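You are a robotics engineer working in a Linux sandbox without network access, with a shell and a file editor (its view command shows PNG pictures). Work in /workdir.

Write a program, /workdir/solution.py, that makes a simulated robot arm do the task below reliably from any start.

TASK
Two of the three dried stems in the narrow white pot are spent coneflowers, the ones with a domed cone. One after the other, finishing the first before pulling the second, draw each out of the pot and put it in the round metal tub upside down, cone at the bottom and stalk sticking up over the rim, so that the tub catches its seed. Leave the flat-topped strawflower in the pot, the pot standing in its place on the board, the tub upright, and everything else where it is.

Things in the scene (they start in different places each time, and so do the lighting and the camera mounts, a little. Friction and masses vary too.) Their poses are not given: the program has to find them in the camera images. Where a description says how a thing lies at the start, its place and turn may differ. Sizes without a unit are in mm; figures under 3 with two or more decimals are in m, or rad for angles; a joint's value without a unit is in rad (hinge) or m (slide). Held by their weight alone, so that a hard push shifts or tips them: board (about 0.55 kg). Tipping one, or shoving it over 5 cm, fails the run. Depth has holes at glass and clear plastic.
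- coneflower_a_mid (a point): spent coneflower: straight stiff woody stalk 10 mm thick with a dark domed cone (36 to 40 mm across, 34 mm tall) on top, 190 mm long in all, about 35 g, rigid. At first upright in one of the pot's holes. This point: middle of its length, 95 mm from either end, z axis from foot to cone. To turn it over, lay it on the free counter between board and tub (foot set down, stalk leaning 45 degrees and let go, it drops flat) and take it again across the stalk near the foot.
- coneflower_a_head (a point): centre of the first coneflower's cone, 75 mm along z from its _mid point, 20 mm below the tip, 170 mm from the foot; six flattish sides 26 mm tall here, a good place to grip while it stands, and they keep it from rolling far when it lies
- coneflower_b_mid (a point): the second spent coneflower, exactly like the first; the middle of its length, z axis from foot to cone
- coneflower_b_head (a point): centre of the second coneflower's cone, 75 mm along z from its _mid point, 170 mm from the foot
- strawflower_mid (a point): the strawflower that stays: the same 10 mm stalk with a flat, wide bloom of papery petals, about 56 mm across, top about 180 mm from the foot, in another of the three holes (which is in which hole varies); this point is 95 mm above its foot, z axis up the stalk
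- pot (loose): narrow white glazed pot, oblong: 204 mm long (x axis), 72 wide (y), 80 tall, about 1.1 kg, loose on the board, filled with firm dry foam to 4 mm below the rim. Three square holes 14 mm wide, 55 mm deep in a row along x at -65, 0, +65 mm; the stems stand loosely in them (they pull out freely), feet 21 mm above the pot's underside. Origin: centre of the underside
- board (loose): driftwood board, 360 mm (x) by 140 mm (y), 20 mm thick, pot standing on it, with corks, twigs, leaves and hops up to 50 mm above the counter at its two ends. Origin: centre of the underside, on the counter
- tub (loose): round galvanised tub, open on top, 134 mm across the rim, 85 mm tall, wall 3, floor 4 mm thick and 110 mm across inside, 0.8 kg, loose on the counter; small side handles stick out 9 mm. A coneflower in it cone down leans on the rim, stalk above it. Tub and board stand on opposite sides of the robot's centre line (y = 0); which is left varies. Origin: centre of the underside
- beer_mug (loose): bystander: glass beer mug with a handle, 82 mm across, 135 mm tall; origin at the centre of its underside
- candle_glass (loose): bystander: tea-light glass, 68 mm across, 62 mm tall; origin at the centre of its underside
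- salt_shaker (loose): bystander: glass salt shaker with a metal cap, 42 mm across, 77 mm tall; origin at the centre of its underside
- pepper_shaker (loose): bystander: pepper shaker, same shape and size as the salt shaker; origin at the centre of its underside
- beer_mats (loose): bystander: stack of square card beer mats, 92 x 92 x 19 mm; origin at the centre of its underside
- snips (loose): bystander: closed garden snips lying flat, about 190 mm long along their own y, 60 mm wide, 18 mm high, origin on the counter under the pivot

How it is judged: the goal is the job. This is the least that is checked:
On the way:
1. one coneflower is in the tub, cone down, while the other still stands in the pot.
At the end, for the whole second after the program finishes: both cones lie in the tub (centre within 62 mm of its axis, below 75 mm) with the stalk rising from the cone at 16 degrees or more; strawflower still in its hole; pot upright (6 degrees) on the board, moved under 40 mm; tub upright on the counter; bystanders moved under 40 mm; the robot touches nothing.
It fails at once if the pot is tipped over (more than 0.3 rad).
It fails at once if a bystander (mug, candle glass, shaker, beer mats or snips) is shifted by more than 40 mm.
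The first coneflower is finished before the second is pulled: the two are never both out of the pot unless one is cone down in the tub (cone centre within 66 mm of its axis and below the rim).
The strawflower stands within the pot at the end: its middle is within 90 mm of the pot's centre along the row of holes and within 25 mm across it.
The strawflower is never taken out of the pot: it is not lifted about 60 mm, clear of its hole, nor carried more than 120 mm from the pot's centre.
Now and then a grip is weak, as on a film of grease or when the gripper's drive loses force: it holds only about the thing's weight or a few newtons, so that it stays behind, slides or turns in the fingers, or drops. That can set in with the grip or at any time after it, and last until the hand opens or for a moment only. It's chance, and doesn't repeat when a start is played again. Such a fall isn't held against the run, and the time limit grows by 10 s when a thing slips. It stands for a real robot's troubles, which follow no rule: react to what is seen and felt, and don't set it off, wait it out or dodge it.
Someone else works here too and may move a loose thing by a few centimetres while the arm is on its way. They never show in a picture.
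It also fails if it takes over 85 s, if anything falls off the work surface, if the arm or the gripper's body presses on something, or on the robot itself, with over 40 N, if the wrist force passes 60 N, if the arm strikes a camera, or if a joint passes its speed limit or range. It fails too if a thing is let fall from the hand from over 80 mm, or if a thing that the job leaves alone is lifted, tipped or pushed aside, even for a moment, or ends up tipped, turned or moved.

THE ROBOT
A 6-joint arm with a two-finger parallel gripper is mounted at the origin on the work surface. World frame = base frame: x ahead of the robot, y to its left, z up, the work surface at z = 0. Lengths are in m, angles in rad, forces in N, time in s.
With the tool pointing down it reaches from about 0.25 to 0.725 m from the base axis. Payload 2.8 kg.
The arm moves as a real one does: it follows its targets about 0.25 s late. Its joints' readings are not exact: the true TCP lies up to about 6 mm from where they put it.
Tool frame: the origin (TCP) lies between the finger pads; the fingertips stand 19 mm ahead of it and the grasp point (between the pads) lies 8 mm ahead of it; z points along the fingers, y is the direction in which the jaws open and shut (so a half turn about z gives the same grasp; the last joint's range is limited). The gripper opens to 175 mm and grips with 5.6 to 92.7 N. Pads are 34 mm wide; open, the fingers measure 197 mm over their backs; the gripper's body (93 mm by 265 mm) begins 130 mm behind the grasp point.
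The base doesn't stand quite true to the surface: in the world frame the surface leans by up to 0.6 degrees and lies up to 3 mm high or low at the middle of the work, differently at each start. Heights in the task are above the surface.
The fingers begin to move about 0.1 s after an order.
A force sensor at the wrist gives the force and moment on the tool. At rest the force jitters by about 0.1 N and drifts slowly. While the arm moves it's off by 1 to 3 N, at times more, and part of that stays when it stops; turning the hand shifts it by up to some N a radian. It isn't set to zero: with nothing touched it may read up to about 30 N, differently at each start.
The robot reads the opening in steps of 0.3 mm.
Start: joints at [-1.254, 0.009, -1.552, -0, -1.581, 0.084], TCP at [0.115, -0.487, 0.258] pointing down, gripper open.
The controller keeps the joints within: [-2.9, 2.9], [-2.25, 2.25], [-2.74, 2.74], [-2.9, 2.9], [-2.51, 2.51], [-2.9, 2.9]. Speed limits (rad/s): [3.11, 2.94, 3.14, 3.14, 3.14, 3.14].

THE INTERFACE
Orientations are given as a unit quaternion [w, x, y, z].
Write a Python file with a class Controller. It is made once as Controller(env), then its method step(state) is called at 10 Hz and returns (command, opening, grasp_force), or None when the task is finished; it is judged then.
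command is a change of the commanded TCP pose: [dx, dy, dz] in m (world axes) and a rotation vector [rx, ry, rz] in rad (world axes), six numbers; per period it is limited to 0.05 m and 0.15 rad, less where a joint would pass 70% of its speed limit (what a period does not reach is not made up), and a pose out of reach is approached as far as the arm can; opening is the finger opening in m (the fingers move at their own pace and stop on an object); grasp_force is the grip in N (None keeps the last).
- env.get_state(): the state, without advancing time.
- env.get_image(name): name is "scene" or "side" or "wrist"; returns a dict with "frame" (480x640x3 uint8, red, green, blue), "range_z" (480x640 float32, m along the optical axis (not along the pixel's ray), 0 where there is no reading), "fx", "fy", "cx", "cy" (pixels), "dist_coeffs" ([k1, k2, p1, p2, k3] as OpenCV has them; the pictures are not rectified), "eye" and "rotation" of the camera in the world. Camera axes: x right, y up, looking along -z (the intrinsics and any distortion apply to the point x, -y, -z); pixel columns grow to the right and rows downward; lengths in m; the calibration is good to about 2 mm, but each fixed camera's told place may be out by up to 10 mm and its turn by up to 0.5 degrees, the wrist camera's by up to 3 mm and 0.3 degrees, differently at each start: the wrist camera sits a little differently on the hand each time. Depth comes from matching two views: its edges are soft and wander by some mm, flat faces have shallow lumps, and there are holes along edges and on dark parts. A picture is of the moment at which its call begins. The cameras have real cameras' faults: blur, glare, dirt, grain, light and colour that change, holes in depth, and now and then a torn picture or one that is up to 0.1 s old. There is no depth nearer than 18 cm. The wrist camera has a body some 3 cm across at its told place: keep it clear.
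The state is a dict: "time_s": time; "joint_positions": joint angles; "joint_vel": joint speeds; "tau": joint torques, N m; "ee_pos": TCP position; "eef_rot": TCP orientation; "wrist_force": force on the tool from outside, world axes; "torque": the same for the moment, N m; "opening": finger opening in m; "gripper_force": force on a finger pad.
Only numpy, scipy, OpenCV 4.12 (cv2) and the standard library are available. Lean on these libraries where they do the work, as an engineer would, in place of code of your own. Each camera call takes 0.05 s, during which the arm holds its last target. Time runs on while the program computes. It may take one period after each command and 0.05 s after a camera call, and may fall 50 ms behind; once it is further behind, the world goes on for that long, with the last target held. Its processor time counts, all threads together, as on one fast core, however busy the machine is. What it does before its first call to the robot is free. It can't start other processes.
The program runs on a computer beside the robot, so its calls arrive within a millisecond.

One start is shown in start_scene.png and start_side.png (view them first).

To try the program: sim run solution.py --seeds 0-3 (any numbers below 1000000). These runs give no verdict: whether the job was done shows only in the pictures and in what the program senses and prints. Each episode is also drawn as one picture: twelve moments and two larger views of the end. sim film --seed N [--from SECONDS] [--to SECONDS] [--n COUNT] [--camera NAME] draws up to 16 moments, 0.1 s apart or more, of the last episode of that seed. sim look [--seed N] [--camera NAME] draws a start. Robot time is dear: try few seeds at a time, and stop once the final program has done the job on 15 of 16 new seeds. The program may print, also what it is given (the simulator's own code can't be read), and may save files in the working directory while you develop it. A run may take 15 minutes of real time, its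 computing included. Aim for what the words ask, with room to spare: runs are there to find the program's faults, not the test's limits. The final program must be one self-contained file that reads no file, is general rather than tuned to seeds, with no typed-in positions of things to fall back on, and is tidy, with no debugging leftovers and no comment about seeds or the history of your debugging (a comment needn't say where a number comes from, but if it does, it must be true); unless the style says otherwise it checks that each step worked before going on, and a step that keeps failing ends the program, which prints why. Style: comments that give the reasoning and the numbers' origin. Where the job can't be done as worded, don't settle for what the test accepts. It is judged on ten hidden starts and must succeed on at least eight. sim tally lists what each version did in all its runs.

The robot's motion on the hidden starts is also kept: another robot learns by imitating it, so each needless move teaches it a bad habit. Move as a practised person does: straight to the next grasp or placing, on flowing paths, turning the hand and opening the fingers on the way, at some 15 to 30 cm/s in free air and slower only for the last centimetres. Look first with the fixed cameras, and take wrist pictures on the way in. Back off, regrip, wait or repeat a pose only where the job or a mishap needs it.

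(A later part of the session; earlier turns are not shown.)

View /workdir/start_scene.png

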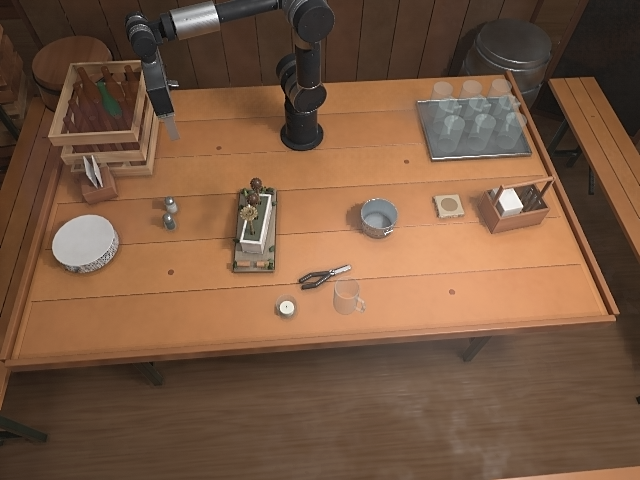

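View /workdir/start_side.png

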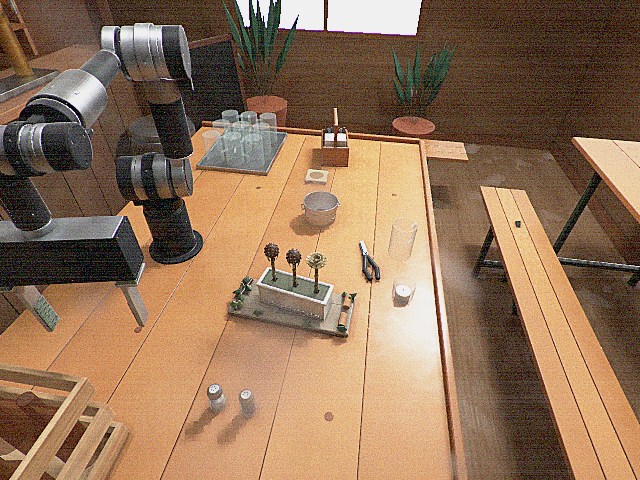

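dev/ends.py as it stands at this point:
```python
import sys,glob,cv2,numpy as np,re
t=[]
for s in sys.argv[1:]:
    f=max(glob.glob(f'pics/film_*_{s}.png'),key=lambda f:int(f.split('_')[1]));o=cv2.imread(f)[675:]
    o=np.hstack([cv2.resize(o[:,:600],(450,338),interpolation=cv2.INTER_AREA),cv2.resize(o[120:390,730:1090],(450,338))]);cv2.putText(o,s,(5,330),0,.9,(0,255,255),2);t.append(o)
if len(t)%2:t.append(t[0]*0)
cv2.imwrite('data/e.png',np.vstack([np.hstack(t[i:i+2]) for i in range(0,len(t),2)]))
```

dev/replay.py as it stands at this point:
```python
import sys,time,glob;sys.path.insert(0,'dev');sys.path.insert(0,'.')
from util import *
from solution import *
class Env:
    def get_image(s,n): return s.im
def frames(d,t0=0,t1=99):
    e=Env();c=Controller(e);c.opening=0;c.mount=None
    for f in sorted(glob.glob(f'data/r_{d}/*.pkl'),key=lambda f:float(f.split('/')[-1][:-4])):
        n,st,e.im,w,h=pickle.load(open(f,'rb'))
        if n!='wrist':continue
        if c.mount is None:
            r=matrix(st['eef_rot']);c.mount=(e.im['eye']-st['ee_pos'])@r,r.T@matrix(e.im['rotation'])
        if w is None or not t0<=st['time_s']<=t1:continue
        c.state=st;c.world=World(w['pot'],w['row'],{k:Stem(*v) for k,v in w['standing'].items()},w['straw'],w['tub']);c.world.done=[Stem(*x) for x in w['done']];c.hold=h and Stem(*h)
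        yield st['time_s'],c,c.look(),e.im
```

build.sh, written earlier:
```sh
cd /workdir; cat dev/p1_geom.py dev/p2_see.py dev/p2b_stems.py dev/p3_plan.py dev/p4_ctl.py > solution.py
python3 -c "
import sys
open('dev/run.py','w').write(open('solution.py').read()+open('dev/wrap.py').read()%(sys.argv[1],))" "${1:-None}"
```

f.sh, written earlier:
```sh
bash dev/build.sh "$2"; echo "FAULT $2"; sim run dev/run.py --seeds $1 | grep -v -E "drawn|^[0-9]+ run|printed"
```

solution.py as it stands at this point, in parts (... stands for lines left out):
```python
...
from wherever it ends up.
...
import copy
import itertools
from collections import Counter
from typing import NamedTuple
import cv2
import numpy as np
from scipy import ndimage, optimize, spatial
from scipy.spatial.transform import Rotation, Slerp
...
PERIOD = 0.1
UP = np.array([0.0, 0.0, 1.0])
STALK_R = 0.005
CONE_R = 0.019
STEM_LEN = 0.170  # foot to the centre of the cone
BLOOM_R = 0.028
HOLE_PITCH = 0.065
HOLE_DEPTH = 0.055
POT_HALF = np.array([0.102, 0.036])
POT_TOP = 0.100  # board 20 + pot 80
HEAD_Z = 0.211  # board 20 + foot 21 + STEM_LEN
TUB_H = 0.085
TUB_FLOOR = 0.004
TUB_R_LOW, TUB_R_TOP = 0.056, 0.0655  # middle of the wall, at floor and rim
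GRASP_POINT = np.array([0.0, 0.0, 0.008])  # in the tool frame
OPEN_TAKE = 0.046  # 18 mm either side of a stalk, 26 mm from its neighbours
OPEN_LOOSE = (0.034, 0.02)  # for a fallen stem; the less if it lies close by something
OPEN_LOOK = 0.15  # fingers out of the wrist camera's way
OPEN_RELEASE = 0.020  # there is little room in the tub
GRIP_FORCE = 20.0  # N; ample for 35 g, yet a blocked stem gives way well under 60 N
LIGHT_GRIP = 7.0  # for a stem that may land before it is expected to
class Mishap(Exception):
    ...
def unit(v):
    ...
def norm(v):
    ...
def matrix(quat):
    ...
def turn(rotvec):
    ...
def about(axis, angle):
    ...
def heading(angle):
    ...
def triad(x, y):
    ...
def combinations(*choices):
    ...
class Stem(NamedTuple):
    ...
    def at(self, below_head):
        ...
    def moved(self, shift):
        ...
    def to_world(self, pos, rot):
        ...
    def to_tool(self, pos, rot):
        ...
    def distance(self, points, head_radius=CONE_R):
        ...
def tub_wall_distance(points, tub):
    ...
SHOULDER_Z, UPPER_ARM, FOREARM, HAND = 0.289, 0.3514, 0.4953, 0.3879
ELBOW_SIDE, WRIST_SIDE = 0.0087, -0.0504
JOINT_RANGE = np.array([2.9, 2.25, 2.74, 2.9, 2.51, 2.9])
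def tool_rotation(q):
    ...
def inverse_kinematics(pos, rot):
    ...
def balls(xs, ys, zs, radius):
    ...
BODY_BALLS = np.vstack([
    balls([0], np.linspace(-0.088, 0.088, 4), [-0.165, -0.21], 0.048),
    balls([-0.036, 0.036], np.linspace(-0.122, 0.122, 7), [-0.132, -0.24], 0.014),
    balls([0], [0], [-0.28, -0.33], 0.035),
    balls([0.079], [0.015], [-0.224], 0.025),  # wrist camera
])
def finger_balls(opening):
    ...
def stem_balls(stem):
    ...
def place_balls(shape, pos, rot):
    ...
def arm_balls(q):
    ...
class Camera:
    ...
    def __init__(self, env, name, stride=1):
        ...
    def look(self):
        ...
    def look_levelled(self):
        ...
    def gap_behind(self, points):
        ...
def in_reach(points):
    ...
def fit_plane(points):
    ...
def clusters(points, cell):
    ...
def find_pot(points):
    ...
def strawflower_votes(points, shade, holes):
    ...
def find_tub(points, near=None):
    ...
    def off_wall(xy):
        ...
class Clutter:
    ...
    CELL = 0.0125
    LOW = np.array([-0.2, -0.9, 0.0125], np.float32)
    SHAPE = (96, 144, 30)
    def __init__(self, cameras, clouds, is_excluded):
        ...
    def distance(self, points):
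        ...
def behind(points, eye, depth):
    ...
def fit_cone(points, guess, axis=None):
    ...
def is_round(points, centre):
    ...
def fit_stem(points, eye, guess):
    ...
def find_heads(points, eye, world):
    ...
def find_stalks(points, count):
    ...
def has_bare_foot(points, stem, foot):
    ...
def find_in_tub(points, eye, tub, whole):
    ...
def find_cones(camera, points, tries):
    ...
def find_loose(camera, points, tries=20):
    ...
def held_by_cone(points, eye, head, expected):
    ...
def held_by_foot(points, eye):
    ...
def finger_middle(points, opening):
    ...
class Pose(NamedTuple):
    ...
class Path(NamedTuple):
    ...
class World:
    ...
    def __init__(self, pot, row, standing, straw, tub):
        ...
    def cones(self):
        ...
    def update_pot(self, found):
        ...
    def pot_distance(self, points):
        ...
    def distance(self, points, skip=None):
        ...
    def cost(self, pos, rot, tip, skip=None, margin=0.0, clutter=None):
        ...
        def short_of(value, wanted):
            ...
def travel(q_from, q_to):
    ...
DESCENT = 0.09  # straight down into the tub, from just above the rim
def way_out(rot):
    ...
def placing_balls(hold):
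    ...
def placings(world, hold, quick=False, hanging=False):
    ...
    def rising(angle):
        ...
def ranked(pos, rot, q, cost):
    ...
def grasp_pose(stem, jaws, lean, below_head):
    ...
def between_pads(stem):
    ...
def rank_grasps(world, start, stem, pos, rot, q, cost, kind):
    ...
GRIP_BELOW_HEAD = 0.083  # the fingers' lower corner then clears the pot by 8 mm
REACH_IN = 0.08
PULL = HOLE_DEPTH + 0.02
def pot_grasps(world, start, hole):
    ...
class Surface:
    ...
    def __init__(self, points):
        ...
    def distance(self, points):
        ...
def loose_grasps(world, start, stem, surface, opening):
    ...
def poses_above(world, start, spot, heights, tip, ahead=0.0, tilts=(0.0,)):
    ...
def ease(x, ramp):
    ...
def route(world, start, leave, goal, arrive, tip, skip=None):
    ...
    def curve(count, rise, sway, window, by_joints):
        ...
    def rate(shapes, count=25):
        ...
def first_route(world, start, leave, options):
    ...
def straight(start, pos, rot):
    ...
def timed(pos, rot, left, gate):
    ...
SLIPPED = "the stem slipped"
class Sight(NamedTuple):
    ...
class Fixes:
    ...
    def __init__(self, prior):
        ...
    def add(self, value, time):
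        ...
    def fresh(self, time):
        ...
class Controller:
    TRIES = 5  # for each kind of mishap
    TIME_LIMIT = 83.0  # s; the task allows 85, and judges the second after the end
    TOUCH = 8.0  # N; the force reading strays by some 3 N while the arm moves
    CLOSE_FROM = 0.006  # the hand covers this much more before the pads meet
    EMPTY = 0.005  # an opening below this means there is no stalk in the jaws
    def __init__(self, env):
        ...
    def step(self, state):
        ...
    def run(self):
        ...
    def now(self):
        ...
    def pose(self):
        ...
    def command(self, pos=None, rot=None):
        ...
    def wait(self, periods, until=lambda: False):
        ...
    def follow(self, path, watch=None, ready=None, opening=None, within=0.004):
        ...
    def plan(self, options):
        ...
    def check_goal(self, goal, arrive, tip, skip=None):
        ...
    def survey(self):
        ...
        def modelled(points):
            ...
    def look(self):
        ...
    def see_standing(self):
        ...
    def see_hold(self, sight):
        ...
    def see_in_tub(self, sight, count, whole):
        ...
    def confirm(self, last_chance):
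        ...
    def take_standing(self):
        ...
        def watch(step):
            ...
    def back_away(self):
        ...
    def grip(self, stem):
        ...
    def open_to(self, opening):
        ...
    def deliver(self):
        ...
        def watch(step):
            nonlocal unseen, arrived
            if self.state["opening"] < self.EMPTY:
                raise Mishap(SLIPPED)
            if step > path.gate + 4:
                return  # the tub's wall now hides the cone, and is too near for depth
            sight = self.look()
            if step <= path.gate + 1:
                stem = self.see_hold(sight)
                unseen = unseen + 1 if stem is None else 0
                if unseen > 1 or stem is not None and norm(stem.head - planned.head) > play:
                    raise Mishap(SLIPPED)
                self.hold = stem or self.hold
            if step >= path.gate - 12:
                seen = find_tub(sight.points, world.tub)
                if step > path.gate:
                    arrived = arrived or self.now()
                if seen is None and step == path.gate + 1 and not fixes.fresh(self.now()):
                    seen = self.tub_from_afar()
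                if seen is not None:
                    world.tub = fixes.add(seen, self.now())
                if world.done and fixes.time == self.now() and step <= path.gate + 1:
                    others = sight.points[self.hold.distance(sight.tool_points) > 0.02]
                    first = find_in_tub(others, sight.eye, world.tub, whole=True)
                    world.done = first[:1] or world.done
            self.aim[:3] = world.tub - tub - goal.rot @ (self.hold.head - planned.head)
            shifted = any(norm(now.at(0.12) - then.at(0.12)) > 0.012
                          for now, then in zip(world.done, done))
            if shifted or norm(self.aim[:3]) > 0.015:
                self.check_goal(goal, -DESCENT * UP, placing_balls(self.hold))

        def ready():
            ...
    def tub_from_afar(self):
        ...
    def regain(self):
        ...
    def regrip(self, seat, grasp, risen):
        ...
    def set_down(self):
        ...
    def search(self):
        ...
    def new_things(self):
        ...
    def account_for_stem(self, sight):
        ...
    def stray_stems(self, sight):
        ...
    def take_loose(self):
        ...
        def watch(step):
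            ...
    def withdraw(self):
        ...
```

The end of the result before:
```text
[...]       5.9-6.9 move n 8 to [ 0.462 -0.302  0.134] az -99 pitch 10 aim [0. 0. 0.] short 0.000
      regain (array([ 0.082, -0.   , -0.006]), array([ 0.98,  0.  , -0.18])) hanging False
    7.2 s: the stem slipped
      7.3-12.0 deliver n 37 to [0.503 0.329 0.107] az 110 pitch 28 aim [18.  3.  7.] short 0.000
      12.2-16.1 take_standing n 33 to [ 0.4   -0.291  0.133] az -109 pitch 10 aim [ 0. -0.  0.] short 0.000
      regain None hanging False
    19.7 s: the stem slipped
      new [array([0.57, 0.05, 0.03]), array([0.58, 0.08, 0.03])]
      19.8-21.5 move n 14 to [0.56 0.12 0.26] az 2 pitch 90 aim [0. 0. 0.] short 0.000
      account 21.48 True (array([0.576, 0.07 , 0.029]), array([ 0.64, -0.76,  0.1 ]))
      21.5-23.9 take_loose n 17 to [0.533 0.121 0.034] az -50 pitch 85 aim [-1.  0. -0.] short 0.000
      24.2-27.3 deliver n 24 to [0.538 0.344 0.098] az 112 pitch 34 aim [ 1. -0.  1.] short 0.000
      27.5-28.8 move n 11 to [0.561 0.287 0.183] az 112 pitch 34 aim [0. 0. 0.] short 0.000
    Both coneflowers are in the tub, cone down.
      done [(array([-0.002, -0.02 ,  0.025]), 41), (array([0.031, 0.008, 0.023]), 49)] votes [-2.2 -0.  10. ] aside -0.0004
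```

```bash
cd /workdir; md5sum solution.py; sim run solution.py --seeds 100-107 | grep -v -E "drawn|printed"; python3 dev/ends.py $(seq 100 107)
```

View /workdir/data/e.png

```text
6dfec383bace3d182d24383a1738027c  solution.py
seed 100: ran (20.56 s, 0.21 s of it while the program computed)
  peaks (forces smoothed over 0.04 s; joint_speed as a share of its limit): {'wrist_N': 2.33, 'joint_speed': 0.37}
    Both coneflowers are in the tub, cone down.
seed 101: ran (20.42 s, 0.27 s of it while the program computed)
  peaks (forces smoothed over 0.04 s; joint_speed as a share of its limit): {'wrist_N': 2.21, 'joint_speed': 0.52}
    Both coneflowers are in the tub, cone down.
seed 102: ran (21.52 s, 0.23 s of it while the program computed)
  peaks (forces smoothed over 0.04 s; joint_speed as a share of its limit): {'wrist_N': 2.17, 'joint_speed': 0.46}; upsets: ['tub was moved 26 mm at 2.1 s']
    Both coneflowers are in the tub, cone down.
seed 103: ran (22.7 s, 0.2 s of it while the program computed)
  peaks (forces smoothed over 0.04 s; joint_speed as a share of its limit): {'wrist_N': 2.42, 'joint_speed': 0.52}; upsets: ['tub was moved 18 mm at 9.0 s']
    7.6 s: the stem slipped
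    Both coneflowers are in the tub, cone down.
seed 104: ran (21.68 s, 0.18 s of it while the program computed)
  peaks (forces smoothed over 0.04 s; joint_speed as a share of its limit): {'wrist_N': 1.88, 'joint_speed': 0.36}
    Both coneflowers are in the tub, cone down.
seed 105: ran (24.35 s, 0.2 s of it while the program computed)
  peaks (forces smoothed over 0.04 s; joint_speed as a share of its limit): {'wrist_N': 1.95, 'joint_speed': 0.36}; upsets: ['tub was moved 29 mm at 9.5 s']
    Both coneflowers are in the tub, cone down.
seed 106: ran (21.04 s, 0.19 s of it while the program computed)
  peaks (forces smoothed over 0.04 s; joint_speed as a share of its limit): {'wrist_N': 2.44, 'joint_speed': 0.53}
    Both coneflowers are in the tub, cone down.
seed 107: ran (21.53 s, 0.18 s of it while the program computed)
  peaks (forces smoothed over 0.04 s; joint_speed as a share of its limit): {'wrist_N': 1.96, 'joint_speed': 0.35}
    Both coneflowers are in the tub, cone down.
8 run
```

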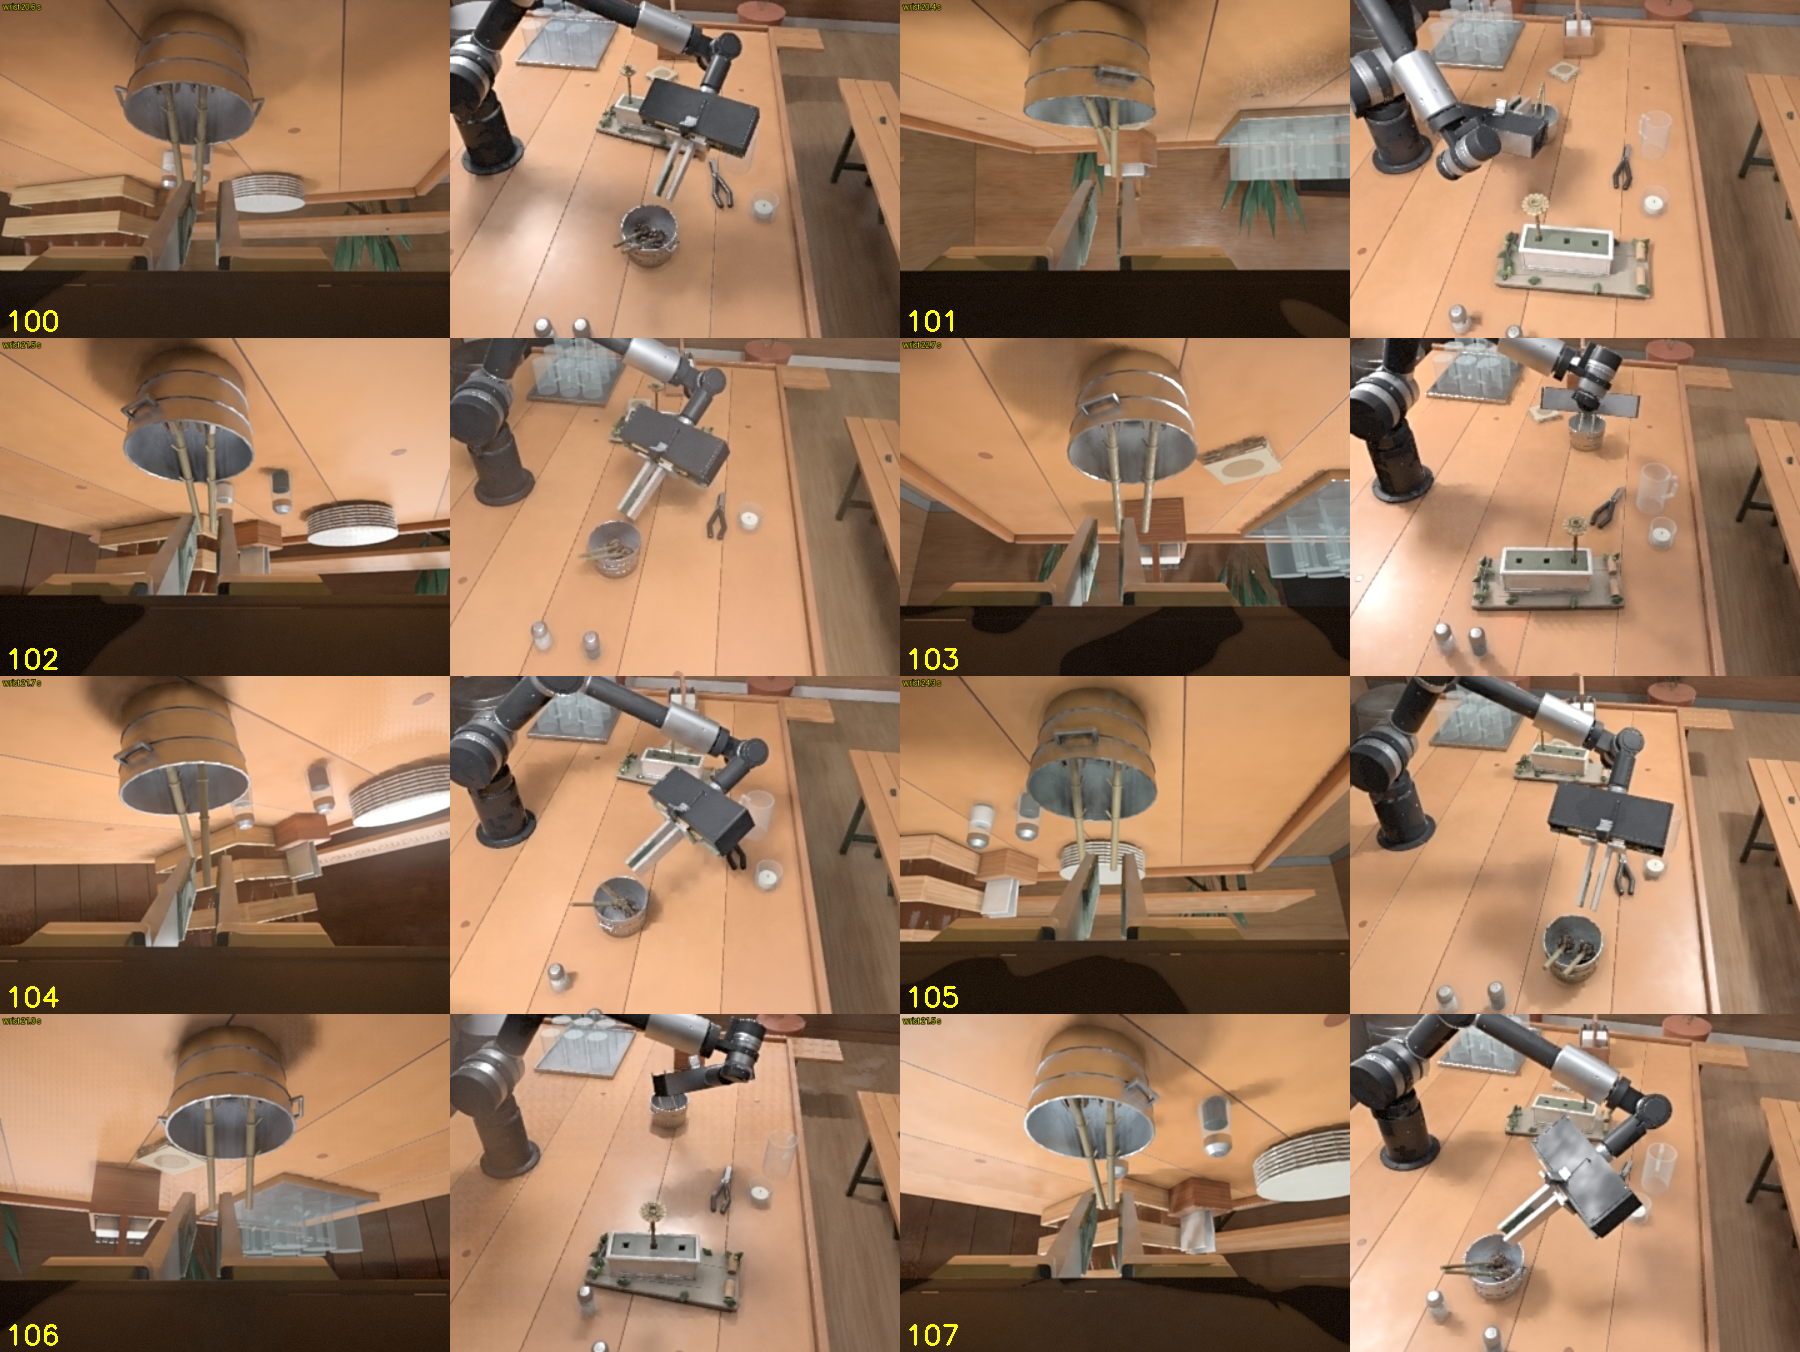

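```bash
cd /workdir; sim film --seed 103 --from 5 --to 8 --n 12 --camera wrist; cp $(ls -t pics/part* | head -1) data/p.png; bash dev/f.sh 103 None; d=$(ls -t data | grep r_ | head -1 | cut -c3-); cat > dev/t_h2.py <<'E'
import sys;sys.path.insert(0,'dev')
from replay import *
for t,c,s,im in frames(sys.argv[1]):
    if c.hold is not None:
        h=c.see_hold(s);print(round(t,2),h and h.head,c.state['opening'],round(c.state['gripper_force']))
E
python3 dev/t_h2.py $d
```

View /workdir/data/p.png

```text
picture: /workdir/pics/part_2_103.png
FAULT None
seed 103: ran (21.22 s, 0.37 s of it while the program computed)
  peaks (forces smoothed over 0.04 s; joint_speed as a share of its limit): {'wrist_N': 2.36, 'joint_speed': 0.52}; upsets: ['tub was moved 18 mm at 7.6 s']
    /workdir/data/r_0.6318
      0.0-4.3 take_standing n 32 to [ 0.52  -0.279  0.127] az -91 pitch 10 aim [ 8. -3. -2.] short 0.000
      4.6-9.3 deliver n 37 to [0.521 0.334 0.103] az 110 pitch 28 aim [ 11. -23.   4.] short 0.000
      9.5-13.4 take_standing n 33 to [ 0.458 -0.29   0.127] az -101 pitch 10 aim [-0. -0.  1.] short 0.000
      13.7-18.4 deliver n 37 to [0.55  0.355 0.101] az 120 pitch 32 aim [ 0. -0.  1.] short 0.000
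      18.6-19.8 move n 11 to [0.582 0.301 0.184] az 120 pitch 32 aim [0. 0. 0.] short 0.000
    Both coneflowers are in the tub, cone down.
      done [(array([ 0.035, -0.004,  0.023]), 39), (array([-0.012, -0.028,  0.023]), 39)] votes [-0.6 -1.6  7.8] aside 0.0012
4.77 [ 0.0816  0.0012 -0.0053] 0.009432000000000001 20
5.02 [ 0.0816  0.0011 -0.0053] 0.009432000000000001 20
5.27 [ 0.0816  0.001  -0.0053] 0.009432000000000001 20
5.52 [ 0.0816  0.001  -0.0053] 0.009432000000000001 20
5.77 [ 0.0816  0.001  -0.0053] 0.009432000000000001 20
6.02 [ 0.0816  0.0009 -0.0053] 0.009432000000000001 20
6.27 [ 0.0818  0.001  -0.0052] 0.009432000000000001 20
6.52 [ 0.0816  0.001  -0.0052] 0.009432000000000001 20
6.77 [ 0.0816  0.0009 -0.0051] 0.009432000000000001 20
7.02 [ 0.0816  0.001  -0.0051] 0.009432000000000001 20
7.27 [ 0.0817  0.0009 -0.0051] 0.009432000000000001 20
7.52 [ 0.0816  0.001  -0.0052] 0.009432000000000001 20
7.77 [ 0.0818  0.0009 -0.0052] 0.009432000000000001 20
8.02 [ 0.0818  0.001  -0.0051] 0.009432000000000001 20
8.27 [ 0.0817  0.001  -0.0051] 0.009432000000000001 20
8.52 [ 0.0819  0.0012 -0.0053] 0.009432000000000001 20
13.87 [ 0.0818  0.0011 -0.0056] 0.009432000000000001 20
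14.12 [ 0.0817  0.0011 -0.0056] 0.009432000000000001 20
14.37 [ 0.0817  0.0011 -0.0056] 0.009432000000000001 20
14.62 [ 0.0818  0.0011 -0.0056] 0.009432000000000001 20
14.87 [ 0.0818  0.0011 -0.0056] 0.009432000000000001 20
15.12 [ 0.0818  0.0012 -0.0056] 0.009432000000000001 20
15.37 [ 0.0818  0.0012 -0.0055] 0.009432000000000001 20
15.62 [ 0.0818  0.001  -0.0057] 0.009432000000000001 20
15.87 [ 0.0818  0.0011 -0.0055] 0.009432000000000001 20
16.12 [ 0.0818  0.0011 -0.0055] 0.009432000000000001 20
16.37 [ 0.0818  0.001  -0.0055] 0.009432000000000001 20
16.62 [ 0.0819  0.001  -0.0054] 0.009432000000000001 20
16.87 [ 0.0818  0.0011 -0.0055] 0.009432000000000001 20
17.12 [ 0.0819  0.0012 -0.0055] 0.009432000000000001 20
17.37 [ 0.0819  0.001  -0.0055] 0.009432000000000001 20
17.62 [ 0.0819  0.0011 -0.0055] 0.009432000000000001 20
```

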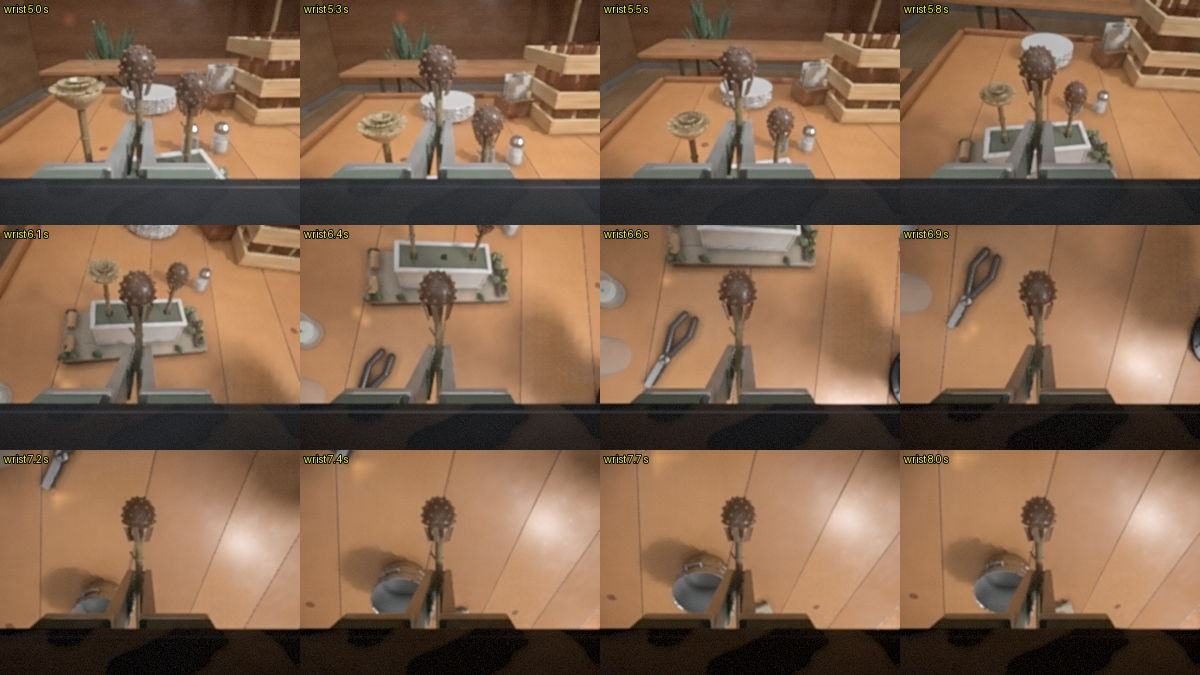

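```bash
cd /workdir; python3 - <<'E'
s=open('dev/p4_ctl.py').read()
a='''                stem = self.see_hold(sight)
                unseen ='''
assert a in s
s=s.replace(a,'''                stem = self.see_hold(sight)
                if stem is None or norm(stem.head - self.hold.head) > 0.004:
                    stem = self.see_hold(self.look())  # one faulty picture must not stop the arm
                unseen =''')
open('dev/p4_ctl.py','w').write(s)
E
bash dev/build.sh; md5sum solution.py; sim run solution.py --seeds 200-207 | grep -v -E "drawn|printed"; python3 dev/ends.py $(seq 200 207)
```

View /workdir/data/e.png

```text
b95e8770a0c5a5616011f1b615b8ff8d  solution.py
seed 200: ran (22.64 s, 0.24 s of it while the program computed)
  peaks (forces smoothed over 0.04 s; joint_speed as a share of its limit): {'wrist_N': 1.7, 'joint_speed': 0.46}
    Both coneflowers are in the tub, cone down.
seed 201: ran (21.25 s, 0.25 s of it while the program computed)
  peaks (forces smoothed over 0.04 s; joint_speed as a share of its limit): {'wrist_N': 2.05, 'joint_speed': 0.36}
    Both coneflowers are in the tub, cone down.
seed 202: ran (22.76 s, 0.26 s of it while the program computed)
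  peaks (forces smoothed over 0.04 s; joint_speed as a share of its limit): {'wrist_N': 2.18, 'joint_speed': 0.39}
    Both coneflowers are in the tub, cone down.
seed 203: ran (25.19 s, 0.29 s of it while the program computed)
  peaks (forces smoothed over 0.04 s; joint_speed as a share of its limit): {'wrist_N': 3.56, 'joint_speed': 0.48}; upsets: ['tub was moved 23 mm at 9.2 s']
    20.2 s: the stem slipped
    Both coneflowers are in the tub, cone down.
seed 204: ran (21.64 s, 0.14 s of it while the program computed)
  peaks (forces smoothed over 0.04 s; joint_speed as a share of its limit): {'wrist_N': 2.15, 'joint_speed': 0.41}
    Both coneflowers are in the tub, cone down.
seed 205: ran (21.08 s, 0.23 s of it while the program computed)
  peaks (forces smoothed over 0.04 s; joint_speed as a share of its limit): {'wrist_N': 2.04, 'joint_speed': 0.38}; upsets: ['tub was moved 21 mm at 7.9 s']
    Both coneflowers are in the tub, cone down.
seed 206: ran (23.21 s, 0.21 s of it while the program computed)
  peaks (forces smoothed over 0.04 s; joint_speed as a share of its limit): {'wrist_N': 1.89, 'joint_speed': 0.34}; upsets: ['tub was moved 22 mm at 9.0 s']
    17.2 s: the stem slipped
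    Both coneflowers are in the tub, cone down.
seed 207: ran (23.07 s, 0.17 s of it while the program computed)
  peaks (forces smoothed over 0.04 s; joint_speed as a share of its limit): {'wrist_N': 2.01, 'joint_speed': 0.38}; upsets: ['tub was moved 16 mm at 8.5 s']
    Both coneflowers are in the tub, cone down.
8 run
```

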